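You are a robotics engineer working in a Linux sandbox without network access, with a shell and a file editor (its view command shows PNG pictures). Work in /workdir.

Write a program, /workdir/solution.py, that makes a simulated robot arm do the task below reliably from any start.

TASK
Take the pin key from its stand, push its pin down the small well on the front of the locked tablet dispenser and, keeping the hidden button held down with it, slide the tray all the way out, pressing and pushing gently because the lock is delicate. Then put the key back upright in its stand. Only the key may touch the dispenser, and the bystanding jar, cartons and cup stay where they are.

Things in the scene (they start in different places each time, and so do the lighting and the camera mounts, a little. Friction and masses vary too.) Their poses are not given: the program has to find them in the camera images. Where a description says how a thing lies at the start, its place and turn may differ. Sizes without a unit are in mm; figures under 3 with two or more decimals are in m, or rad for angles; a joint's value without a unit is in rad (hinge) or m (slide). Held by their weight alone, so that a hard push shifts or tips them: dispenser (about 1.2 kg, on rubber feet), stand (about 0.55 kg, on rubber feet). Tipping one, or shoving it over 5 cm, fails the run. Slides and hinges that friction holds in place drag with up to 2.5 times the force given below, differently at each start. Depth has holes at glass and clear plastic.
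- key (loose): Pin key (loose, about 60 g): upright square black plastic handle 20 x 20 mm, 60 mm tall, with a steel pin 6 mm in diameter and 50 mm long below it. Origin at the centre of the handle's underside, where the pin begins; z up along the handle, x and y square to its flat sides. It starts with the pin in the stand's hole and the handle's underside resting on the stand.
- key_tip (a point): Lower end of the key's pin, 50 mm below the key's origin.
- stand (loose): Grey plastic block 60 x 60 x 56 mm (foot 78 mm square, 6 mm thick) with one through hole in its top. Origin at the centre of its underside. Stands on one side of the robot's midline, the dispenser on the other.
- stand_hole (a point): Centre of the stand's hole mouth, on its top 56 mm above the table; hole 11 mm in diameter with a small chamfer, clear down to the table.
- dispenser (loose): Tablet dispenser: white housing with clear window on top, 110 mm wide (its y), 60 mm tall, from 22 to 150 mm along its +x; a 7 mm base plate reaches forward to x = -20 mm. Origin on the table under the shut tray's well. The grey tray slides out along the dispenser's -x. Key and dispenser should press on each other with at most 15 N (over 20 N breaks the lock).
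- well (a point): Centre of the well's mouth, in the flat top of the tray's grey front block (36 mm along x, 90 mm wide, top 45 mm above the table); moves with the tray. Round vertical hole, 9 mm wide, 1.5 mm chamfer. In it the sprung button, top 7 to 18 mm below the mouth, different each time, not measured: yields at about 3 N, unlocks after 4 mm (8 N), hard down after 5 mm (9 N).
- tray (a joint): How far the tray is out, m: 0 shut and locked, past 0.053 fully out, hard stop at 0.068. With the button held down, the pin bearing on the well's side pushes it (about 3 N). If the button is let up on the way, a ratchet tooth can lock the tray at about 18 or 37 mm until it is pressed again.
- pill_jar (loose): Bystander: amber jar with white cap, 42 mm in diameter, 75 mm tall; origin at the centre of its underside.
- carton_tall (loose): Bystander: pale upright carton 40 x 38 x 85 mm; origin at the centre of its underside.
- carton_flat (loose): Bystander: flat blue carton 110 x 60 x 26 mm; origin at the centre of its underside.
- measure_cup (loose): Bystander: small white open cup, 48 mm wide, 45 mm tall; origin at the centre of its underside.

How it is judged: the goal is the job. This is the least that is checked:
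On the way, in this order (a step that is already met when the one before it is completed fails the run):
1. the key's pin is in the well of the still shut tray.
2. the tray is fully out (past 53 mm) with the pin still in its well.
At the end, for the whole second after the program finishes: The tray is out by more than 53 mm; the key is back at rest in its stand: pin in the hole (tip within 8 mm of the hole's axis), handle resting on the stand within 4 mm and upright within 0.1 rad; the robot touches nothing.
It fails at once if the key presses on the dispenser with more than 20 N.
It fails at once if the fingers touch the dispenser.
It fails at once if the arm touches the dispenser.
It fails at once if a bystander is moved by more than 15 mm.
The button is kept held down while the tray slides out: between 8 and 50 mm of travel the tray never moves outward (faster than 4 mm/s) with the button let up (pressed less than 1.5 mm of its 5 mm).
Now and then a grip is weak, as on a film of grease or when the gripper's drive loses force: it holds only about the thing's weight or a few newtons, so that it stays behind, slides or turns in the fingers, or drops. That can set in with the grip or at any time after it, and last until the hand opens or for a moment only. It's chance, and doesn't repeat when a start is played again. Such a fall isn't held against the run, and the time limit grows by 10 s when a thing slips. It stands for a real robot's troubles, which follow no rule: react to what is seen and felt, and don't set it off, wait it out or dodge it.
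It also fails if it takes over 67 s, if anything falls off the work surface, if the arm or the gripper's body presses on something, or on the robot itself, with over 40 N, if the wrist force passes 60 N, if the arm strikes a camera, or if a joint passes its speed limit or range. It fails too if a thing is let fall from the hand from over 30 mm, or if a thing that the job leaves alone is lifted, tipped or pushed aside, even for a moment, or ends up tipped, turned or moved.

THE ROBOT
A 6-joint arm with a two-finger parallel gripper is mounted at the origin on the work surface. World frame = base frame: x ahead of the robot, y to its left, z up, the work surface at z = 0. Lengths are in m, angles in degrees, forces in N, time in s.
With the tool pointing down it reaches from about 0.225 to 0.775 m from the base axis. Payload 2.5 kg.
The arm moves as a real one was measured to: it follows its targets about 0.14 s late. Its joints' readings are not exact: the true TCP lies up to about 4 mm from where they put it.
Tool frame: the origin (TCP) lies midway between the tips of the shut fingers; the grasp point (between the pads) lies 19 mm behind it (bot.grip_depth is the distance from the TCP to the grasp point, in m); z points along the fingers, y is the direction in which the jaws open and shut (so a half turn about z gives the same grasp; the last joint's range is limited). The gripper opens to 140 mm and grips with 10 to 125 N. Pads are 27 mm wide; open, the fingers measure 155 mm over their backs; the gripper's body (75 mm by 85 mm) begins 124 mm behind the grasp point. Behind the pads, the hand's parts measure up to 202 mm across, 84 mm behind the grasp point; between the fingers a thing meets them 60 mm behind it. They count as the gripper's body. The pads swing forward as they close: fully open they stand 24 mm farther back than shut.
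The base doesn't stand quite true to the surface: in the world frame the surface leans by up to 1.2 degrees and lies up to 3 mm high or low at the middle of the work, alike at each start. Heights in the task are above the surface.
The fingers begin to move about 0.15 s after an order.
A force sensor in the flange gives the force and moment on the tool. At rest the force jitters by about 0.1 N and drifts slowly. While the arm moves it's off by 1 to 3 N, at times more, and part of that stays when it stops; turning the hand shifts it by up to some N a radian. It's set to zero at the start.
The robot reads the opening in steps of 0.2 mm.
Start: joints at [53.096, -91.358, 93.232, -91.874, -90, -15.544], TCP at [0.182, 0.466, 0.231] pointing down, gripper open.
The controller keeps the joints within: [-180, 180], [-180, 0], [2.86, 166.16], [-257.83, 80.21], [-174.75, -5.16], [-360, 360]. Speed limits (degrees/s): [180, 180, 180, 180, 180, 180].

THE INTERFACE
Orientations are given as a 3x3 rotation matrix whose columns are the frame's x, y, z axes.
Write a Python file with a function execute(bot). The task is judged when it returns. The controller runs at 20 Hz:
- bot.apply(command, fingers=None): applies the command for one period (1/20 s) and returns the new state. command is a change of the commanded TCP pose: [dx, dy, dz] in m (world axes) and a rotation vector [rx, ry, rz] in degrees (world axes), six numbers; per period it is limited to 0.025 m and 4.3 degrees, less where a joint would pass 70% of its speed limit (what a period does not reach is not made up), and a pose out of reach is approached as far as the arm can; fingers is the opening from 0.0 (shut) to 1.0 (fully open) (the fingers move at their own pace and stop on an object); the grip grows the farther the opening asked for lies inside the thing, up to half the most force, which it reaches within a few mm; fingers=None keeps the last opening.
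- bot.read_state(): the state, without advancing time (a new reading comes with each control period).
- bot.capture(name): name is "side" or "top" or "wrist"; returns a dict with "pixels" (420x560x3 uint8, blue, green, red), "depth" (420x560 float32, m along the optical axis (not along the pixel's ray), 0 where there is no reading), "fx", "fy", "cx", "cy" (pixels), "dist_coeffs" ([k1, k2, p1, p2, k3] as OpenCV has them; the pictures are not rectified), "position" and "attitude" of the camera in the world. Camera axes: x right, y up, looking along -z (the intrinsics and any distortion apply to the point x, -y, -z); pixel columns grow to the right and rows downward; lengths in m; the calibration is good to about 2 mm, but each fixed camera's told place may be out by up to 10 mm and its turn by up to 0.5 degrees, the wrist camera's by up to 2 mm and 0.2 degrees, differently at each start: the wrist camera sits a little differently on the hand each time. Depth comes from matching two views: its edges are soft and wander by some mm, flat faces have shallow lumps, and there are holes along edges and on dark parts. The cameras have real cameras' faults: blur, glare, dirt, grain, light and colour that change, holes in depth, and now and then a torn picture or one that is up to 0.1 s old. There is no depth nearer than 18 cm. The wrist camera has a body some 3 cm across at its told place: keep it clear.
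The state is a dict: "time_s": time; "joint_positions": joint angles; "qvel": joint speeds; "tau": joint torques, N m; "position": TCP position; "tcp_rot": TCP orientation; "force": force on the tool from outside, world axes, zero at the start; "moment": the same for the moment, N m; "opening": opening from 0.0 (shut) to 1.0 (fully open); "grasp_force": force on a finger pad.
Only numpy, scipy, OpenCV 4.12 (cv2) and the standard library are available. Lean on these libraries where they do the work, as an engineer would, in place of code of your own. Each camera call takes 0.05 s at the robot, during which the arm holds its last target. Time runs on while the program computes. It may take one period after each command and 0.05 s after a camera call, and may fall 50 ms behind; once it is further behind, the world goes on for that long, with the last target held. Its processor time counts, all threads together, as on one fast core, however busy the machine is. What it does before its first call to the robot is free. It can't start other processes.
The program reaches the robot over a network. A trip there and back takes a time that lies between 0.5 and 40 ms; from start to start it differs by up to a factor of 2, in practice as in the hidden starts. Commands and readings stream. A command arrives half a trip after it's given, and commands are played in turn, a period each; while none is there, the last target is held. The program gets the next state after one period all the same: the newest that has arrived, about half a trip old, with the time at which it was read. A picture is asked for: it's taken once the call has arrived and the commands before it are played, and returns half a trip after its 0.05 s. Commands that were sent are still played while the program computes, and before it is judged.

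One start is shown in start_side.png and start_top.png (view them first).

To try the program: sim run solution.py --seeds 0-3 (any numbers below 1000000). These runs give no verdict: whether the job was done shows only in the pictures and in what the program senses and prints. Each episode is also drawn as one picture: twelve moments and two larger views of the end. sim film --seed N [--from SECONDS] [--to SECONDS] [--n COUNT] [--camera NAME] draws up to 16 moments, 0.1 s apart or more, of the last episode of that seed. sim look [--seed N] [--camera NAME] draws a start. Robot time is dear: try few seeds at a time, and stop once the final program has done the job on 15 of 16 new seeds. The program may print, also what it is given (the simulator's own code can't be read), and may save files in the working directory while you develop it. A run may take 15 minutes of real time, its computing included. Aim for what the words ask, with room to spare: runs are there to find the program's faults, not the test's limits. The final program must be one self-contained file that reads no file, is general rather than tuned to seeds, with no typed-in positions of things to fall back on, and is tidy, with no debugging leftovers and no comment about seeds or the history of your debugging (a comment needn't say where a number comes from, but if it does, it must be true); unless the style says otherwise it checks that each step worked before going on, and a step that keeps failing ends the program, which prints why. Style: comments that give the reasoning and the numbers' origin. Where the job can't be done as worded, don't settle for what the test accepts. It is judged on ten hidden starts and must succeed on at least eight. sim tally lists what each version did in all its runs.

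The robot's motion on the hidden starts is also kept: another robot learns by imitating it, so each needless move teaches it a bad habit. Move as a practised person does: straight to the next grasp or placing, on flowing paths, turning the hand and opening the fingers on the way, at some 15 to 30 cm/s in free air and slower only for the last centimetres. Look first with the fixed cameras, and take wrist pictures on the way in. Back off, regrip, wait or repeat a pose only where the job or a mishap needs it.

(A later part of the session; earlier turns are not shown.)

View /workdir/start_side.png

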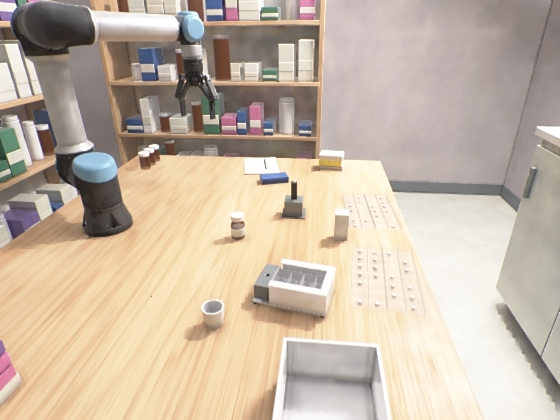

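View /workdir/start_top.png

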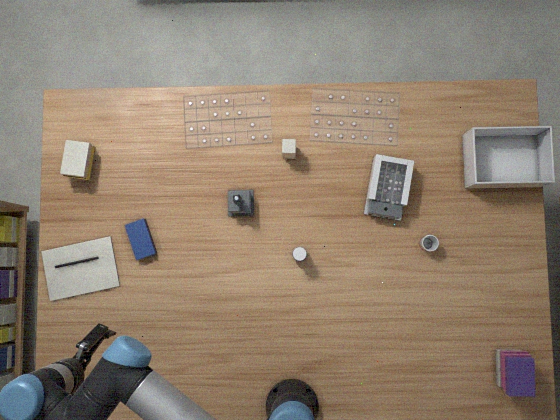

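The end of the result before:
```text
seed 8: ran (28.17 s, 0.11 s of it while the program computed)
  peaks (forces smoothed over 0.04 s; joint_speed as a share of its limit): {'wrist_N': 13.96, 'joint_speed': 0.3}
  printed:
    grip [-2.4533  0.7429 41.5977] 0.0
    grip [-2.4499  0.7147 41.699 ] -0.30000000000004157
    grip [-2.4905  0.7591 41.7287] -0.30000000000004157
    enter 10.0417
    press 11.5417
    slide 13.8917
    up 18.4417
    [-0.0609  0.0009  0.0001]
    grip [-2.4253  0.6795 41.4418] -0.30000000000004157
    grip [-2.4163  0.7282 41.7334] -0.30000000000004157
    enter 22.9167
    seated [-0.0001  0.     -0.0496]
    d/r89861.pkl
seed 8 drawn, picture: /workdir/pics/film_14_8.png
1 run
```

```bash
cd /workdir; python3 tr.py d/r89861.pkl 0 10 3;python3 tr.py d/r89861.pkl 10 19 ; python3 tr.py d/r89861.pkl 19 30 2
```

View /workdir/pics/film_14_8.png

```text
0.28 take_key     v [   1.5   -2.3   -0.2] [ 182.1  465.7  231.2] 140.1 0.0
0.42 take_key     v [  64.0  -95.7   -8.2] [ 182.9  464.5  231.1] 132.0 0.0
0.57 take_key     v [ 140.7 -210.5  -18.0] [ 190.5  453.3  230.1] 94.8 0.0
0.72 take_key     v [ 149.7 -223.9  -19.1] [ 208.5  426.8  227.9] 57.8 0.0
0.88 take_key     v [ 149.7 -223.9  -19.1] [ 230.5  394.2  225.2] 55.9 0.0
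1.02 take_key     v [ 149.7 -223.9  -19.1] [ 252.9  360.8  222.4] 55.9 0.0
1.18 take_key     v [ 149.7 -223.9  -19.1] [ 275.3  327.3  219.5] 55.9 0.0
1.32 take_key     v [ 149.7 -223.9  -19.1] [ 297.7  293.7  216.6] 55.9 0.0
1.48 take_key     v [ 149.7 -223.9  -19.1] [ 320.2  260.2  213.7] 55.9 0.0
1.62 take_key     v [ 149.7 -223.9  -19.1] [ 342.6  226.7  210.9] 55.9 0.0
1.77 take_key     v [ 149.7 -223.9  -19.1] [ 365.0  193.1  207.9] 55.9 0.0
1.93 take_key     v [ 149.7 -223.9  -19.1] [ 387.5  159.6  205.1] 55.9 0.0
2.08 take_key     v [ 149.7 -223.9  -19.1] [ 409.9  126.0  202.3] 55.9 0.0
2.23 take_key     v [ 149.7 -223.9  -19.1] [ 432.3   92.4  199.4] 55.9 0.0
2.38 take_key     v [ 149.7 -223.9  -19.1] [ 454.8   58.8  196.6] 55.9 0.0
2.52 take_key     v [ 149.7 -223.9  -19.1] [ 477.2   25.3  193.8] 55.9 0.0
2.67 take_key     v [ 149.7 -223.9  -19.1] [ 499.6   -8.4  190.9] 55.9 0.0
2.83 take_key     v [ 149.7 -223.9  -19.1] [ 522.1  -42.0  188.1] 55.9 0.0
2.98 take_key     v [ 143.9 -215.2  -18.4] [ 544.5  -75.6  185.2] 55.9 0.0
3.12 take_key     v [  71.4 -106.8   -9.1] [ 565.6 -107.4  182.4] 55.9 0.0
3.27 take_key     v [   3.5   -5.2   -9.2] [ 578.6 -127.4  180.4] 55.9 0.0
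3.49 take_key     v [  -4.6  -12.2  -61.7] [ 582.6 -133.4  178.6] 55.9 0.0
3.64 take_key     v [ -12.8  -31.6  -87.8] [ 582.3 -135.1  171.6] 55.9 0.0
3.79 take_key     v [ -13.0  -32.2  -87.3] [ 580.7 -139.0  159.6] 55.9 0.0
3.94 take_key     v [  -7.1  -17.4  -37.6] [ 578.8 -143.5  147.1] 55.9 0.0
4.09 take_key     v [  -0.0   -0.1   -0.1] [ 577.5 -146.6  139.6] 55.9 0.0
4.31 take_key     v [  -0.2    0.2  -29.6] [ 577.2 -147.5  137.4] 55.9 0.0
4.46 take_key     v [  -5.7    5.5  -78.1] [ 577.1 -147.4  134.2] 55.9 0.0
4.61 take_key     v [   0.5   -0.7  -80.0] [ 576.6 -146.9  124.6] 55.9 0.0
4.76 take_key     v [   0.5   -0.7  -80.0] [ 576.4 -146.8  112.9] 55.9 0.0
4.91 take_key     v [   0.5   -0.7  -79.6] [ 576.5 -146.9  100.9] 55.9 0.0
5.06 take_key     v [   0.2   -0.3  -34.8] [ 576.5 -146.9   89.4] 55.9 0.0
5.21 close        v [   0.0    0.0    0.0] [ 576.5 -147.0   82.5] 55.9 0.0
5.36 close        v [   0.0    0.0    0.0] [ 576.5 -147.0   81.0] 48.1 0.0
5.51 close        v [   0.0    0.0    0.0] [ 576.7 -147.1   81.2] 18.1 60.9
5.66 take_key     v [  -0.1    0.1   17.6] tip [   0.1   -0.1  -49.3] F [  -0.6    0.5    3.2] 18.1 60.8
5.81 take_key     v [  -0.7    0.8  102.4] tip [  -0.2    0.2  -47.1] F [   1.1   -0.0   -1.1] 18.1 60.8
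6.03 carry_to     v [  -0.8    1.0  120.0] tip [  -1.7    1.7  -30.1] F [   0.4   -0.7   -0.6] 18.1 60.8
6.17 carry_to     v [  -0.8    1.0  120.0] tip [  -2.0    1.9  -17.9] F [   0.8    0.5   -1.4] 18.1 60.8
6.33 carry_to     v [  -0.8    1.0  120.0] tip [  -1.8    1.8   -0.6] F [   0.9    1.5   -1.2] 18.1 60.8
6.47 carry_to     v [  -1.7    3.6  120.0] tip [  -1.8    1.7   17.3] F [   0.7   -0.4   -0.5] 18.1 60.8
6.62 carry_to     v [ -35.1  110.6   62.9] tip [  -2.0    3.0   34.9] F [   1.5    0.0   -0.5] 18.1 60.8
6.78 carry_to     v [ -76.2  242.1   -2.2] tip [  -3.7   16.4   46.5] F [   0.9   -1.8    0.5] 18.1 60.8
6.92 carry_to     v [ -81.0  257.5   -2.4] tip [  -7.8   48.2   49.3] F [   0.8   -0.4    0.3] 18.1 60.8
7.08 carry_to     v [ -81.0  257.5   -2.4] tip [ -12.8   87.3   49.8] F [   1.7   -0.2   -1.4] 18.1 60.8
7.22 carry_to     v [ -81.0  257.5   -2.4] tip [ -18.1  127.3   49.9] F [   0.3   -0.1   -1.4] 18.1 60.8
7.38 carry_to     v [ -81.0  257.5   -2.4] tip [ -23.4  167.3   49.9] F [   0.7   -0.6   -1.9] 18.1 60.8
7.53 carry_to     v [ -81.0  257.5   -2.4] tip [ -28.7  207.4   49.9] F [   1.5   -1.1    0.8] 18.1 60.8
7.67 carry_to     v [ -81.0  257.5   -2.4] tip [ -34.0  247.4   49.9] F [   0.8   -0.0   -0.5] 18.1 60.8
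7.83 carry_to     v [ -81.0  257.5   -2.4] tip [  27.6 -213.5   59.8] F [   1.7    0.2    0.1] 18.1 60.8
7.97 carry_to     v [ -81.0  257.5   -2.4] tip [  22.3 -173.5   59.8] F [   1.4   -0.8    0.0] 18.1 60.8
8.12 carry_to     v [ -81.0  257.5   -2.4] tip [  17.0 -133.4   59.8] F [   1.1   -0.4   -0.9] 18.1 60.8
8.28 carry_to     v [ -81.0  257.5   -2.4] tip [  11.7  -93.4   59.9] F [   2.1   -0.3   -0.6] 18.1 60.8
8.43 carry_to     v [ -58.5  186.0   -1.8] tip [   6.4  -53.8   60.0] F [   1.8    0.3   -1.2] 18.1 60.8
8.57 carry_to     v [ -12.6   39.9   -0.4] tip [   2.1  -22.7   60.0] F [   1.5   -0.3   -1.4] 18.1 60.8
8.78 carry_to     v [  -0.0    2.3   -5.0] tip [  -0.4   -9.6   60.0] F [   2.1   -0.5   -0.6] 18.1 60.8
8.93 carry_to     v [  -0.4   54.6 -120.9] tip [  -0.0   -7.7   58.1] F [   2.3   -1.7   -0.1] 18.1 60.8
9.08 carry_to     v [  -0.1   13.2  -29.2] tip [   1.0   -2.0   45.8] F [   2.2   -0.5   -0.1] 18.1 60.8
9.23 carry_to     v [   0.1   -0.1   -8.8] tip [   1.4    1.8   37.5] F [   2.1   -0.8   -1.1] 18.1 60.8
9.44 carry_to     v [   0.7   -0.6  -50.8] tip [   1.7    2.5   34.9] F [   1.9   -0.5   -0.7] 18.1 60.8
9.59 carry_to     v [   0.4   -0.5  -60.0] tip [   1.8    2.5   29.1] F [   2.8   -0.3   -0.2] 18.1 60.8
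9.74 carry_to     v [   0.4   -0.5  -60.0] tip [   1.8    2.5   20.5] F [   2.5   -0.4   -0.2] 18.1 60.8
9.89 carry_to     v [   0.3   -0.3  -42.7] tip [   1.7    2.5   11.6] F [   2.5   -1.1   -0.5] 18.1 60.8
10.04 carry_to     v [   0.0   -0.0   -2.8] tip [   1.7    2.5    4.8] F [   2.1   -0.7   -1.2] 18.1 60.8
10.09 enter        v [   0.0   -0.0   -6.0] tip [  -0.1   -0.0    5.2] F [   1.9   -0.5   -0.6] 18.1 60.8
10.14 enter        v [   0.0   -0.0   -6.0] tip [  -0.1   -0.0    4.5] F [   2.3   -0.9    0.0] 18.1 60.8
10.19 enter        v [   0.0   -0.0   -6.0] tip [  -0.1   -0.0    4.0] F [   1.9   -1.0   -0.4] 18.1 60.8
10.24 enter        v [   0.0   -0.0   -6.0] tip [  -0.1   -0.0    3.6] F [   2.3   -0.8   -0.4] 18.1 60.8
10.29 enter        v [   0.0   -0.0   -6.0] tip [  -0.1   -0.0    3.3] F [   2.2   -0.6    0.5] 18.1 60.8
10.34 enter        v [   0.0   -0.0   -6.0] tip [  -0.1   -0.0    3.0] F [   2.3   -1.2   -0.4] 18.1 60.8
10.39 enter        v [   0.0   -0.0   -6.0] tip [  -0.1   -0.0    2.7] F [   2.2   -0.5   -0.3] 18.1 60.8
10.44 enter        v [   0.0   -0.0   -6.0] tip [  -0.1   -0.0    2.4] F [   2.1   -1.0   -0.0] 18.1 60.8
10.49 enter        v [   0.0   -0.0   -6.0] tip [  -0.1   -0.0    2.1] F [   2.1   -1.0   -0.5] 18.1 60.8
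10.54 enter        v [   0.0   -0.0   -6.0] tip [  -0.1   -0.0    1.8] F [   2.3   -0.6   -0.1] 18.1 60.8
10.59 enter        v [   0.0   -0.0   -6.0] tip [  -0.1   -0.0    1.5] F [   2.4   -1.0   -0.1] 18.1 60.8
10.64 enter        v [   0.0   -0.0   -6.0] tip [  -0.1   -0.0    1.2] F [   0.3   -0.4    0.4] 18.1 60.8
10.69 enter        v [   0.0   -0.0   -6.0] tip [  -0.1   -0.0    0.9] F [  -0.2    0.5    0.1] 18.1 60.8
10.74 enter        v [   0.0   -0.0   -6.0] tip [  -0.1   -0.0    0.6] F [   0.3   -0.7   -0.2] 18.1 60.8
10.79 enter        v [   0.0   -0.0   -6.0] tip [  -0.1   -0.0    0.3] F [   0.4   -0.2    0.3] 18.1 60.8
10.84 enter        v [   0.0   -0.0   -6.0] tip [  -0.1   -0.0   -0.0] F [   0.1   -0.3    0.2] 18.1 60.8
10.89 enter        v [   0.0   -0.0   -6.0] tip [  -0.1   -0.0   -0.3] F [   0.2   -0.3   -0.5] 18.1 60.8
10.94 enter        v [   0.0   -0.0   -6.0] tip [  -0.1   -0.0   -0.6] F [  -0.0   -0.3   -0.1] 18.1 60.8
10.99 enter        v [   0.0   -0.0   -6.0] tip [  -0.1   -0.0   -0.9] F [   0.5   -0.3    0.1] 18.1 60.8
11.04 enter        v [   0.0   -0.0   -6.0] tip [  -0.1   -0.0   -1.2] F [   0.1    0.2    0.1] 18.1 60.8
11.09 enter        v [   0.0   -0.0   -6.0] tip [  -0.1   -0.0   -1.5] F [  -0.0    0.0    0.0] 18.1 60.8
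11.14 enter        v [   0.0   -0.0   -6.0] tip [  -0.1   -0.0   -1.8] F [   0.3   -0.0   -0.5] 18.1 60.8
11.19 enter        v [   0.0   -0.0   -6.0] tip [  -0.1   -0.0   -2.1] F [   0.1    0.0   -0.1] 18.1 60.8
11.24 enter        v [   0.0   -0.0   -6.0] tip [  -0.1   -0.0   -2.4] F [   0.1    0.2   -0.5] 18.1 60.8
11.29 enter        v [   0.0   -0.0   -6.0] tip [  -0.1   -0.0   -2.7] F [   0.2    0.2   -0.3] 18.1 60.8
11.34 enter        v [   0.0   -0.0   -6.0] tip [  -0.1   -0.0   -3.0] F [   0.4   -0.1   -0.4] 18.1 60.8
11.39 enter        v [   0.0   -0.0   -6.0] tip [  -0.1   -0.0   -3.3] F [   0.3    0.0   -0.6] 18.1 60.8
11.44 enter        v [   0.0   -0.0   -6.0] tip [  -0.1   -0.0   -3.6] F [   0.0    0.3   -0.6] 18.1 60.8
11.49 enter        v [   0.0   -0.0   -6.0] tip [  -0.1   -0.0   -3.9] F [   0.6   -0.1   -0.5] 18.1 60.8
11.54 enter        v [   0.0   -0.0   -6.0] tip [  -0.1   -0.0   -4.2] F [   0.3   -0.2   -0.7] 18.1 60.8
11.59 press_button v [   0.1   -0.1  -10.0] tip [  -0.1   -0.0   -4.5] F [   0.0   -0.2   -0.4] 18.1 60.8
11.64 press_button v [   0.1   -0.1  -10.0] tip [  -0.1   -0.0   -4.9] F [   0.0   -0.4   -0.6] 18.1 60.8
11.69 press_button v [   0.1   -0.1  -10.0] tip [  -0.0   -0.0   -5.3] F [  -0.1   -0.2   -0.4] 18.1 60.8
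11.74 press_button v [   0.1   -0.1  -10.0] tip [  -0.0   -0.0   -5.7] F [   0.2   -0.2   -0.3] 18.1 60.8
11.79 press_button v [   0.1   -0.1  -10.0] tip [  -0.1   -0.0   -6.2] F [   0.0   -0.4    0.1] 18.1 60.8
11.84 press_button v [   0.1   -0.1  -10.0] tip [  -0.1   -0.0   -6.7] F [   0.1   -0.2    0.0] 18.1 60.8
11.89 press_button v [   0.1   -0.1  -10.0] tip [  -0.1   -0.0   -7.2] F [   0.2   -0.2   -0.1] 18.1 60.8
11.94 press_button v [   0.1   -0.1  -10.0] tip [  -0.1   -0.0   -7.7] F [   0.2   -0.2   -0.4] 18.1 60.8
11.99 press_button v [   0.1   -0.1  -10.0] tip [  -0.1   -0.0   -8.2] F [  -0.2   -0.2   -0.5] 18.1 60.8
12.04 press_button v [   0.1   -0.1  -10.0] tip [  -0.1   -0.0   -8.7] F [   0.0   -0.3   -0.6] 18.1 60.8
12.09 press_button v [   0.1   -0.1  -10.0] tip [  -0.1   -0.0   -9.2] F [  -0.1   -0.2   -0.7] 18.1 60.8
12.14 press_button v [   0.1   -0.1  -10.0] tip [  -0.1   -0.0   -9.7] F [  -0.6   -0.3   -0.2] 18.1 60.8
12.19 press_button v [   0.1   -0.1  -10.0] tip [  -0.1   -0.0  -10.2] F [  -0.3   -0.4   -0.5] 18.1 60.8
12.24 press_button v [   0.1   -0.1  -10.0] tip [  -0.1   -0.0  -10.7] F [  -0.2   -0.2   -0.1] 18.1 60.8
12.29 press_button v [   0.1   -0.1  -10.0] tip [  -0.1   -0.0  -11.2] F [   0.3   -0.3    0.0] 18.1 60.8
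12.34 press_button v [   0.1   -0.1  -10.0] tip [  -0.1   -0.0  -11.7] F [  -0.3   -0.1    2.3] 18.1 60.9
12.39 press_button v [   0.1   -0.1  -10.0] tip [   0.0    0.0  -12.1] F [  -0.4   -0.5    3.2] 18.1 61.2
12.44 press_button v [   0.1   -0.1  -10.0] tip [   0.0    0.0  -12.5] F [  -0.8   -0.4    3.7] 18.1 61.2
12.49 press_button v [   0.1   -0.1  -10.0] tip [   0.1    0.0  -12.9] F [  -0.6   -0.5    4.1] 18.1 61.3
12.54 press_button v [   0.1   -0.1   -9.7] tip [   0.1    0.0  -13.4] F [  -1.2   -0.3    4.5] 18.1 61.3
12.59 press_button v [   0.1   -0.1   -8.1] tip [   0.1    0.0  -13.9] F [  -0.8   -0.7    5.0] 18.1 61.4
12.64 press_button v [   0.0   -0.0   -6.1] tip [   0.1    0.1  -14.3] F [  -1.2   -0.4    5.6] 18.1 61.4
12.69 press_button v [   0.0   -0.0   -4.4] tip [   0.1    0.1  -14.7] F [  -1.2   -0.4    6.1] 18.1 61.5
12.74 press_button v [   0.0   -0.0   -3.2] tip [   0.1    0.1  -15.0] F [  -0.9   -0.5    6.0] 18.1 61.5
12.79 press_button v [   0.0   -0.0   -4.4] tip [   0.2    0.1  -15.3] F [  -1.3   -0.7    6.7] 18.1 61.5
12.84 press_button v [   0.0   -0.0   -1.6] tip [   0.2    0.1  -15.5] F [  -1.4   -0.4    6.7] 18.1 61.6
12.89 press_button v [   0.0   -0.0   -2.4] tip [   0.2    0.1  -15.7] F [  -1.6   -0.4    6.8] 18.1 61.6
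12.94 press_button v [  -0.1   -0.1   -2.4] tip [   0.2    0.1  -15.8] F [  -1.4   -0.0    7.1] 18.1 61.6
12.99 press_button v [   0.0   -0.0   -1.2] tip [   0.2    0.1  -16.0] F [  -1.4   -0.4    6.7] 18.1 61.6
13.04 press_button v [   0.0   -0.0   -3.0] tip [   0.2    0.1  -16.1] F [  -1.5   -0.4    7.0] 18.1 61.6
13.09 press_button v [  -0.1   -0.0   -1.6] tip [   0.2    0.1  -16.2] F [  -1.5   -0.4    7.1] 18.1 61.6
13.14 press_button v [  -0.0   -0.0   -1.4] tip [   0.2    0.1  -16.3] F [  -1.4   -0.5    7.3] 18.1 61.7
13.19 press_button v [  -0.0   -0.0   -1.2] tip [   0.2    0.1  -16.4] F [  -1.5   -0.3    7.3] 18.1 61.7
13.24 press_button v [   0.0   -0.0   -1.2] tip [   0.2    0.1  -16.4] F [  -1.4   -0.6    7.5] 18.1 61.7
13.29 press_button v [  -0.0   -0.0   -1.2] tip [   0.2    0.1  -16.5] F [  -1.6   -0.2    7.7] 18.1 61.7
13.34 press_button v [  -0.1   -0.0   -1.2] tip [   0.2    0.1  -16.6] F [  -1.6   -0.3    7.4] 18.1 61.7
13.39 press_button v [  -0.1   -0.1   -1.2] tip [   0.2    0.1  -16.6] F [  -1.8   -0.5    7.8] 18.1 61.7
13.44 press_button v [  -0.3   -0.2   -1.2] tip [   0.2    0.1  -16.7] F [  -1.7   -0.3    7.8] 18.1 61.7
13.49 press_button v [  -0.1   -0.1   -1.2] tip [   0.2    0.1  -16.7] F [  -1.6   -0.8    7.5] 18.1 61.7
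13.54 press_button v [  -0.2   -0.1   -1.2] tip [   0.2    0.1  -16.8] F [  -1.7   -0.8    7.7] 18.1 61.7
13.59 press_button v [  -0.2   -0.2   -1.2] tip [   0.2    0.1  -16.8] F [  -1.7   -0.6    8.2] 18.1 61.7
13.64 press_button v [  -0.2   -0.1   -1.2] tip [   0.2    0.1  -16.9] F [  -1.7   -0.7    8.0] 18.1 61.7
13.69 press_button v [  -0.2   -0.2   -1.2] tip [   0.2    0.1  -16.9] F [  -1.6   -0.2    7.9] 18.1 61.7
13.74 press_button v [  -0.1   -0.0   -1.2] tip [   0.2    0.1  -17.0] F [  -1.8   -0.8    8.2] 18.1 61.8
13.79 press_button v [  -0.3   -0.2   -1.2] tip [   0.2    0.1  -17.0] F [  -2.1   -0.1    8.9] 18.1 61.8
13.84 press_button v [  -0.5   -0.2   -1.2] tip [   0.2    0.1  -17.1] F [  -1.9   -0.1    9.3] 18.1 61.9
13.89 press_button v [  -0.3   -0.1   -1.2] tip [   0.2    0.1  -17.1] F [  -1.9   -0.3    9.8] 18.1 61.9
13.94 slide_tray   v [  -2.9   -0.6   -0.0] tip [   0.2    0.1  -17.1] F [  -2.0   -0.2   10.1] 18.1 62.0
13.99 slide_tray   v [  -4.9   -1.1   -0.0] tip [   0.2    0.1  -17.1] F [  -1.8   -0.2   10.3] 18.1 62.0
14.04 slide_tray   v [  -4.9   -1.1   -0.0] tip [   0.2    0.1  -17.1] F [  -1.3   -0.0   10.4] 18.1 62.0
14.09 slide_tray   v [  -4.9   -1.1   -0.0] tip [   0.1    0.1  -17.1] F [  -1.2    0.2    9.7] 18.1 62.0
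14.14 slide_tray   v [  -4.9   -1.1   -0.0] tip [  -0.1    0.1  -17.1] F [  -0.5   -0.2    9.2] 18.1 61.9
14.19 slide_tray   v [  -4.9   -1.1   -0.1] tip [  -0.2    0.1  -17.1] F [   0.5   -0.3    9.0] 18.1 61.9
14.24 slide_tray   v [  -4.9   -1.1   -0.1] tip [  -0.3    0.1  -17.1] F [   1.1   -0.1    8.4] 18.1 61.8
14.29 slide_tray   v [  -4.9   -1.1   -0.3] tip [  -0.5    0.1  -17.1] F [   1.9   -0.2    7.8] 18.1 61.7
14.34 slide_tray   v [  -4.9   -1.1   -0.4] tip [  -0.6    0.1  -17.0] F [   2.7   -0.1    8.1] 18.1 61.7
14.39 slide_tray   v [  -4.9   -1.1   -0.4] tip [  -0.7    0.1  -17.0] F [   2.9   -0.4    7.9] 18.1 61.7
14.44 slide_tray   v [  -4.9   -1.1   -0.4] tip [  -1.0    0.1  -17.0] F [   2.7   -0.2    7.4] 18.1 61.7
< truncated lines 153-179 >
...tip [  -9.8    0.2  -17.1] F [   5.2    0.4    9.3] 18.1 61.8
15.84 slide_tray   v [ -24.4   -5.4   -0.2] tip [ -10.9    0.2  -17.1] F [   4.9    0.5    9.1] 18.1 61.8
15.89 slide_tray   v [ -24.4   -5.4   -0.2] tip [ -12.1    0.2  -17.2] F [   5.5    0.8    9.4] 18.1 61.8
15.94 slide_tray   v [ -24.4   -5.4   -0.2] tip [ -13.3    0.2  -17.2] F [   5.5    0.9    9.6] 18.1 61.8
15.99 slide_tray   v [ -24.4   -5.4   -0.1] tip [ -14.6    0.2  -17.2] F [   5.3    0.8    8.6] 18.1 61.8
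16.04 slide_tray   v [ -24.4   -5.4   -0.3] tip [ -15.8    0.3  -17.2] F [   4.5    0.6    9.4] 18.1 61.8
16.09 slide_tray   v [ -24.4   -5.4   -0.2] tip [ -17.0    0.3  -17.2] F [   4.7    0.7    8.9] 18.1 61.8
16.14 slide_tray   v [ -24.4   -5.4   -0.3] tip [ -18.3    0.3  -17.2] F [   4.7    1.0    9.1] 18.1 61.8
16.19 slide_tray   v [ -24.4   -5.4   -0.2] tip [ -19.5    0.3  -17.2] F [   5.2    0.7    8.7] 18.1 61.8
16.24 slide_tray   v [ -24.4   -5.4   -0.3] tip [ -20.8    0.3  -17.2] F [   4.8    0.4    9.7] 18.1 61.8
16.29 slide_tray   v [ -24.4   -5.4   -0.1] tip [ -22.0    0.3  -17.2] F [   4.8    1.0    9.3] 18.1 61.8
16.34 slide_tray   v [ -24.4   -5.4   -0.2] tip [ -23.3    0.3  -17.2] F [   5.1    1.1    9.5] 18.1 61.8
16.39 slide_tray   v [ -24.4   -5.3   -0.1] tip [ -24.5    0.3  -17.2] F [   4.7    1.6    9.6] 18.1 61.8
16.44 slide_tray   v [ -24.5   -4.9   -0.1] tip [ -25.8    0.3  -17.2] F [   4.9    1.1   10.1] 18.1 61.8
16.49 slide_tray   v [ -24.4   -5.3   -0.1] tip [ -27.0    0.3  -17.2] F [   5.1    1.8    9.6] 18.1 61.8
16.54 slide_tray   v [ -24.6   -4.7   -0.1] tip [ -28.2    0.3  -17.2] F [   5.2    1.4    9.6] 18.1 61.8
16.59 slide_tray   v [ -24.5   -5.1   -0.1] tip [ -29.5    0.4  -17.2] F [   5.3    1.4   10.2] 18.1 61.8
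16.64 slide_tray   v [ -24.5   -5.1   -0.1] tip [ -30.7    0.4  -17.2] F [   5.2    1.5    9.4] 18.1 61.8
16.69 slide_tray   v [ -24.5   -4.9   -0.2] tip [ -32.0    0.4  -17.2] F [   5.2    1.2   10.1] 18.1 61.8
16.74 slide_tray   v [ -24.4   -5.2   -0.1] tip [ -33.2    0.4  -17.2] F [   5.3    1.2    9.8] 18.1 61.8
16.79 slide_tray   v [ -24.5   -5.2   -0.1] tip [ -34.5    0.4  -17.2] F [   4.5    1.3   10.2] 18.1 61.8
16.84 slide_tray   v [ -24.5   -5.1   -0.1] tip [ -35.7    0.5  -17.2] F [   4.8    1.0    9.8] 18.1 61.8
16.89 slide_tray   v [ -24.4   -5.3   -0.1] tip [ -37.0    0.5  -17.2] F [   5.0    1.5    9.9] 18.1 61.8
16.94 slide_tray   v [ -24.5   -5.0   -0.1] tip [ -38.2    0.5  -17.2] F [   5.2    1.3    9.6] 18.1 61.8
16.99 slide_tray   v [ -24.5   -5.2   -0.1] tip [ -39.5    0.5  -17.2] F [   5.0    1.0    9.7] 18.1 61.8
17.04 slide_tray   v [ -24.4   -5.4   -0.1] tip [ -40.7    0.5  -17.2] F [   5.2    1.6   10.2] 18.1 61.8
17.09 slide_tray   v [ -24.5   -4.9   -0.1] tip [ -42.0    0.5  -17.2] F [   5.1    2.0   10.5] 18.1 61.8
17.14 slide_tray   v [ -24.6   -4.6   -0.1] tip [ -43.2    0.5  -17.2] F [   5.5    1.8   10.2] 18.1 61.8
17.19 slide_tray   v [ -24.6   -4.7   -0.1] tip [ -44.5    0.6  -17.2] F [   4.7    1.8   10.2] 18.1 61.8
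17.24 slide_tray   v [ -24.5   -4.8   -0.1] tip [ -45.7    0.6  -17.2] F [   5.0    1.1   10.5] 18.1 61.9
17.29 slide_tray   v [ -24.4   -5.3   -0.1] tip [ -47.0    0.6  -17.2] F [   5.4    0.8   10.0] 18.1 61.9
17.34 slide_tray   v [ -24.4   -5.4   -0.1] tip [ -48.2    0.6  -17.2] F [   5.3    1.2   10.2] 18.1 61.9
17.39 slide_tray   v [ -24.4   -5.2   -0.1] tip [ -49.5    0.6  -17.2] F [   5.2    1.1    9.8] 18.1 61.9
17.44 slide_tray   v [ -24.4   -5.3   -0.1] tip [ -50.7    0.7  -17.2] F [   5.1    1.2   10.1] 18.1 61.9
17.49 slide_tray   v [ -24.4   -5.2   -0.1] tip [ -52.0    0.7  -17.2] F [   5.1    0.9   10.4] 18.1 61.9
17.54 slide_tray   v [ -24.4   -5.4   -0.1] tip [ -53.2    0.7  -17.2] F [   4.7    1.4   10.1] 18.1 61.9
17.59 slide_tray   v [ -22.4   -4.6   -0.1] tip [ -54.5    0.7  -17.2] F [   4.7    1.4   10.1] 18.1 61.9
17.64 slide_tray   v [ -20.4   -4.2   -0.1] tip [ -55.7    0.7  -17.2] F [   4.5    1.1   10.2] 18.1 61.9
17.69 slide_tray   v [ -18.3   -3.9   -0.1] tip [ -56.9    0.7  -17.2] F [   4.8    1.5   10.5] 18.1 61.9
17.74 slide_tray   v [ -16.3   -3.1   -0.1] tip [ -58.0    0.7  -17.2] F [   4.9    2.1    9.8] 18.1 61.9
17.79 slide_tray   v [ -14.3   -2.2   -0.1] tip [ -59.0    0.7  -17.2] F [   4.8    1.4   10.3] 18.1 61.9
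17.84 slide_tray   v [ -12.0   -2.3   -0.1] tip [ -59.9    0.8  -17.2] F [   5.3    1.4    9.9] 18.1 61.9
17.89 slide_tray   v [  -9.9   -1.9   -0.1] tip [ -60.7    0.8  -17.2] F [   4.7    1.3   10.0] 18.1 61.9
17.94 slide_tray   v [  -7.7   -1.5   -0.0] tip [ -61.4    0.8  -17.2] F [   5.2    1.1   10.3] 18.1 61.9
17.99 slide_tray   v [  -5.3   -1.1   -0.0] tip [ -61.9    0.8  -17.2] F [   5.0    0.9   10.4] 18.1 61.9
18.04 slide_tray   v [   0.0    0.0    0.0] tip [ -62.4    0.8  -17.2] F [   5.0    1.4   10.3] 18.1 61.9
18.09 slide_tray   v [   0.0    0.0    0.0] tip [ -62.8    0.8  -17.2] F [   5.2    1.2   10.4] 18.1 61.8
18.14 slide_tray   v [   0.0    0.0    0.0] tip [ -62.9    0.8  -17.2] F [   4.6    1.3   10.3] 18.1 61.8
18.19 slide_tray   v [   0.9    0.2    0.0] tip [ -63.0    0.8  -17.2] F [   4.8    1.4   10.0] 18.1 61.8
18.24 slide_tray   v [   6.5    1.4    0.0] tip [ -63.1    0.8  -17.2] F [   5.1    1.1   10.5] 18.1 61.8
18.29 slide_tray   v [  12.1    2.7    0.1] tip [ -63.0    0.8  -17.2] F [   4.9    1.4   10.7] 18.1 62.0
18.34 slide_tray   v [  12.1    2.7    0.1] tip [ -62.9    0.8  -17.2] F [   3.5    1.1   10.8] 18.1 62.1
18.39 slide_tray   v [   6.5    1.4    0.0] tip [ -62.7    0.8  -17.2] F [   2.0    0.7   11.9] 18.1 62.3
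18.44 slide_tray   v [   0.9    0.2    0.0] tip [ -62.4    0.8  -17.3] F [   0.8    0.4   13.1] 18.1 62.4
18.49 run          v [  -0.0    0.0    2.6] tip [ -62.3    0.8  -17.3] F [  -0.5    0.3   14.3] 18.1 62.5
18.54 run          v [  -0.1    0.2   22.0] tip [ -62.2    0.8  -17.4] F [  -0.6    0.5   14.0] 18.1 62.5
18.59 run          v [  -0.4    0.5   55.6] tip [ -62.2    0.8  -17.2] F [  -0.3    0.3    9.9] 18.1 62.0
18.64 run          v [  -0.6    0.8   94.4] tip [ -62.4    0.7  -16.5] F [   1.0    0.9    5.8] 18.1 61.6
18.69 run          v [  -0.9    1.0  128.1] tip [ -62.5    0.7  -14.6] F [   1.7    1.0    3.3] 18.1 61.4
18.74 run          v [  -1.0    1.2  147.5] tip [ -62.6    0.7  -11.2] F [   2.1    1.7   -1.9] 18.1 60.8
18.79 run          v [  -1.0    1.2  150.0] tip [ -62.7    0.6   -6.4] F [   2.5    1.4   -2.4] 18.1 60.8
18.84 run          v [  -1.0    1.2  150.0] tip [ -62.7    0.6   -0.3] F [   1.6    1.6   -1.5] 18.1 60.9
18.89 run          v [  -1.0    1.2  150.0] tip [ -62.9    0.5    6.4] F [   0.5    0.3   -1.2] 18.1 61.0
18.94 run          v [  -1.0    1.2  150.0] tip [ -62.9    0.4   13.5] F [  -0.1    0.5   -1.4] 18.1 61.0
18.99 run          v [  -1.0    1.2  150.0] tip [ -62.8    0.4   20.9] F [  -0.2   -0.2   -0.6] 18.1 61.0
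19.04 run          v [  -1.0    1.2  143.2] tip [ -62.8    0.5   28.3] F [  -0.3   -0.3   -0.7] 18.1 61.0
19.14 run          v [  -0.6    0.7   81.9] tip [ -62.7    0.5   42.8] F [  -0.7   -0.3   -0.3] 18.1 61.0
19.30 carry_to     v [   1.0   -2.4   13.8] tip [ -62.6    0.5   57.9] F [   0.3   -0.1    0.4] 18.1 61.0
19.40 carry_to     v [  26.2  -58.5    0.7] tip [ -62.7    0.1   60.6] F [   0.4    0.5    0.0] 18.1 61.0
19.50 carry_to     v [  69.5 -155.1    1.7] tip [ -62.1   -3.3   61.4] F [  -0.0    1.8   -0.8] 18.1 61.0
19.60 carry_to     v [ 103.9 -231.6    2.6] tip [ -59.9  -14.2   61.5] F [  -0.3    3.1   -0.6] 18.1 61.0
19.70 carry_to     v [ 110.5 -246.4    2.8] tip [ -55.6  -33.6   61.6] F [   0.1    2.8    0.0] 18.1 61.0
19.80 carry_to     v [ 110.5 -246.4    2.8] tip [ -50.4  -58.0   61.6] F [   0.3    0.8   -0.6] 18.1 61.0
19.90 carry_to     v [ 110.5 -246.4    2.8] tip [ -44.9  -84.0   61.7] F [  -0.2    0.6    0.9] 18.1 61.0
20.00 carry_to     v [ 110.5 -246.4    2.8] tip [ -39.4 -110.3   61.7] F [   0.2    0.6   -0.6] 18.1 61.0
20.10 carry_to     v [ 110.5 -246.4    2.8] tip [ -33.9 -136.7   61.7] F [   0.3    0.2   -0.0] 18.1 61.0
20.20 carry_to     v [ 110.5 -246.4    2.8] tip [ -28.4 -163.1   61.6] F [  -0.5   -0.2   -0.6] 18.1 61.0
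20.30 carry_to     v [ 110.5 -246.4    2.8] tip [ -22.9 -189.5   61.6] F [  -0.3   -0.6    0.3] 18.1 61.0
20.40 carry_to     v [ 110.5 -246.4    2.8] tip [ -17.4 -215.9   61.6] F [  -0.1   -0.7   -0.1] 18.1 61.0
20.50 carry_to     v [ 110.5 -246.4    2.8] tip [ -11.9 -242.3   61.7] F [  -1.4    1.5   -0.2] 18.1 61.0
20.60 carry_to     v [ 110.5 -246.4    2.8] tip [ -50.5  237.1   50.1] F [   0.6   -0.2   -0.6] 18.1 61.0
20.70 carry_to     v [ 110.5 -246.4    2.8] tip [ -45.1  210.7   50.2] F [   0.4    0.0   -0.5] 18.1 61.0
20.80 carry_to     v [ 110.5 -246.4    2.8] tip [ -39.6  184.3   50.2] F [  -0.5    0.2   -0.9] 18.1 61.0
20.90 carry_to     v [ 110.5 -246.4    2.8] tip [ -34.1  157.8   50.2] F [   0.8    0.5   -0.5] 18.1 61.0
21.00 carry_to     v [ 110.5 -246.4    2.8] tip [ -28.6  131.4   50.2] F [  -0.8   -0.5   -0.4] 18.1 61.0
21.10 carry_to     v [ 110.5 -246.4    2.8] tip [ -23.1  105.0   50.2] F [  -0.9    1.0   -0.7] 18.1 61.0
21.20 carry_to     v [ 110.5 -246.4    2.8] tip [ -17.6   78.5   50.2] F [   0.5    0.3   -0.2] 18.1 61.0
21.30 carry_to     v [  99.3 -221.4    2.5] tip [ -12.1   52.1   50.2] F [  -0.2    0.9   -0.6] 18.1 61.0
21.40 carry_to     v [  61.2 -136.5    1.5] tip [  -7.0   27.1   50.2] F [   0.2   -0.5   -0.4] 18.1 61.0
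21.50 carry_to     v [  19.4  -43.2    0.5] tip [  -3.1    7.6   50.0] F [  -0.2   -1.8   -1.1] 18.1 61.0
21.60 carry_to     v [   0.1   -0.2    0.0] tip [  -1.1   -3.1   49.9] F [  -0.8   -1.1   -0.9] 18.1 61.0
21.76 carry_to     v [  -0.6    2.6   -5.4] tip [  -0.1   -7.6   49.7] F [  -0.2    0.2   -0.4] 18.1 61.0
21.86 carry_to     v [  -8.2   35.9  -74.6] tip [   0.1   -7.7   49.3] F [  -0.5   -0.1    0.2] 18.1 61.0
21.96 carry_to     v [  -4.4   19.3  -40.0] tip [   0.1   -5.9   45.5] F [  -0.2   -0.4    0.1] 18.1 61.0
22.06 carry_to     v [   0.0   -0.0   -1.0] tip [  -0.1   -3.3   40.4] F [   0.1   -0.0   -0.8] 18.1 61.0
22.22 carry_to     v [   0.2   -0.2  -22.3] tip [  -0.1   -2.1   38.1] F [  -0.4   -0.7   -0.1] 18.1 61.0
22.32 carry_to     v [   0.4   -0.7  -52.5] tip [  -0.0   -2.0   36.9] F [  -0.5   -0.3    0.0] 18.1 61.0
22.42 carry_to     v [   0.4   -0.7  -60.7] tip [  -0.0   -2.0   33.3] F [  -0.0    0.6   -0.1] 18.1 61.0
22.52 carry_to     v [   0.4   -0.5  -60.0] tip [  -0.0   -2.1   28.0] F [   0.2    0.4   -0.3] 18.1 61.0
22.62 carry_to     v [   0.4   -0.5  -60.0] tip [  -0.1   -2.0   22.2] F [  -0.2   -0.4    0.3] 18.1 61.0
22.72 carry_to     v [   0.4   -0.4  -54.6] tip [  -0.1   -2.0   16.2] F [   0.1    0.1   -0.3] 18.1 61.0
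22.82 carry_to     v [   0.2   -0.2  -27.4] tip [  -0.1   -2.0   10.5] F [  -0.2   -0.8   -0.2] 18.1 61.0
22.92 carry_to     v [   0.0   -0.0   -2.8] tip [  -0.1   -2.0    6.4] F [  -0.3   -0.2   -0.3] 18.1 61.0
23.02 enter        v [   0.0   -0.0   -6.0] tip [  -0.1    0.1    4.5] F [  -0.2    0.2   -0.2] 18.1 61.0
23.12 enter        v [   0.0   -0.0   -6.0] tip [  -0.1    0.1    3.6] F [   0.1    0.4    0.3] 18.1 61.0
23.22 enter        v [   0.0   -0.0   -6.0] tip [  -0.0    0.0    3.0] F [   0.2    0.5    0.4] 18.1 61.0
23.32 enter        v [   0.0   -0.0   -6.0] tip [  -0.0    0.0    2.4] F [  -0.0   -0.1   -0.4] 18.1 61.0
23.42 enter        v [   0.0   -0.0   -6.0] tip [  -0.1    0.0    1.7] F [  -0.1    0.1   -0.1] 18.1 61.0
23.52 enter        v [   0.0   -0.0   -6.0] tip [  -0.1    0.0    1.2] F [  -0.2   -0.1   -0.3] 18.1 61.0
23.62 enter        v [   0.0   -0.0   -6.0] tip [  -0.1    0.0    0.6] F [  -0.1   -0.1   -0.2] 18.1 61.0
23.72 enter        v [   0.0   -0.0   -6.0] tip [  -0.0    0.0   -0.0] F [  -0.4    0.0   -0.2] 18.1 61.0
23.82 enter        v [   0.0   -0.0   -6.0] tip [  -0.0    0.0   -0.6] F [   0.0   -0.2    0.0] 18.1 61.0
23.92 enter        v [   0.0   -0.0   -6.0] tip [  -0.0    0.0   -1.2] F [  -0.4   -0.1    0.2] 18.1 61.0
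24.02 enter        v [   0.0   -0.0   -6.0] tip [  -0.0    0.0   -1.8] F [  -0.1   -0.4    0.1] 18.1 61.0
24.12 enter        v [   0.0   -0.0   -6.0] tip [  -0.0    0.0   -2.4] F [   0.1   -0.4   -0.1] 18.1 61.0
24.22 enter        v [   0.0   -0.0   -6.0] tip [  -0.0    0.0   -3.0] F [  -0.1   -0.3    0.1] 18.1 61.0
24.32 enter        v [   0.0   -0.0   -6.0] tip [  -0.0    0.0   -3.6] F [  -0.2   -0.3   -0.0] 18.1 61.0
24.42 enter        v [   0.0   -0.0   -6.0] tip [  -0.0    0.0   -4.2] F [  -0.0   -0.0   -0.1] 18.1 61.0
24.52 run          v [   0.1   -0.1  -11.7] tip [  -0.1    0.0   -4.8] F [   0.2   -0.4    0.2] 18.1 61.0
24.62 run          v [   0.3   -0.4  -50.4] tip [   0.0   -0.0   -5.6] F [   0.5   -0.1    0.5] 18.1 61.0
24.72 run          v [   0.4   -0.6  -78.6] tip [   0.0   -0.0   -8.7] F [   0.1    0.0   -0.1] 18.1 61.0
24.82 run          v [   0.4   -0.6  -80.0] tip [   0.1   -0.0  -14.6] F [  -0.1   -0.2    1.0] 18.1 61.0
24.92 run          v [   0.4   -0.6  -80.0] tip [  -0.0   -0.0  -22.1] F [  -0.1   -0.1   -0.0] 18.1 61.0
25.02 run          v [   0.4   -0.6  -77.0] tip [  -0.0    0.0  -30.0] F [   0.9    0.5    0.2] 18.1 61.0
25.12 run          v [   0.3   -0.3  -45.2] tip [  -0.1    0.1  -37.8] F [  -0.4   -0.5   -0.7] 18.1 61.0
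25.22 run          v [   0.0   -0.1   -8.3] tip [  -0.2    0.1  -43.9] F [  -0.1   -0.4   -0.5] 18.1 61.0
25.32 run          v [   0.0   -0.0   -5.0] tip [  -0.2    0.2  -47.0] F [   0.0    0.0   -0.1] 18.1 61.0
25.42 run          v [   0.0   -0.0   -5.0] tip [  -0.1    0.1  -48.0] F [  -0.5   -0.4   -0.2] 18.1 61.0
25.52 run          v [   0.0   -0.0   -5.0] tip [  -0.1    0.1  -48.6] F [  -0.3   -0.1   -0.2] 18.1 61.0
25.62 run          v [   0.0   -0.0   -5.0] tip [  -0.1    0.1  -49.1] F [  -0.6   -0.3   -0.1] 18.1 61.0
25.72 run          v [   0.0   -0.0   -5.0] tip [  -0.1    0.1  -49.6] F [  -0.5    0.1    3.3] 18.1 61.4
25.82 open         v [   0.0    0.0    0.0] tip [   0.0   -0.0  -49.7] F [  -2.1    1.3    7.3] 18.1 61.9
25.92 open         v [   0.0    0.0    0.0] tip [   0.0   -0.0  -49.9] F [   0.0   -0.1    0.7] 26.0 0.0
26.02 run          v [  -0.0    0.0    3.3] tip [  -0.1    0.0  -50.2] F [  -0.5   -0.0    1.1] 50.9 0.0
26.12 run          v [  -0.5    0.6   73.1] tip [  -0.1    0.1  -49.9] F [  -0.3    0.1    0.2] 55.9 0.0
26.22 run          v [  -1.2    1.5  178.2] tip [  -0.3    0.2  -46.1] F [   0.2    0.5   -1.6] 55.9 0.0
26.32 run          v [  -1.6    1.9  228.5] tip [  -0.3    0.3  -34.4] F [   0.1    0.3   -1.3] 55.9 0.0
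26.42 run          v [  -1.2    1.5  181.0] tip [  -0.0    0.0  -15.4] F [   0.2    0.2   -0.2] 55.9 0.0
26.52 run          v [  -0.5    0.6   76.3] tip [   0.3   -0.2    4.2] F [   0.5    0.3    1.0] 55.9 0.0
26.62 run          v [  -0.0    0.0    4.1] tip [   0.4   -0.3   17.5] F [   0.3    0.2    0.4] 55.9 0.0
26.72 run          v [   0.0    0.0    0.0] tip [   0.2   -0.2   22.8] F [  -0.1    0.7    0.5] 55.9 0.0
26.82 run          v [   0.0    0.0    0.0] tip [   0.0   -0.0   24.0] F [  -0.2    0.6   -0.4] 55.9 0.0
```

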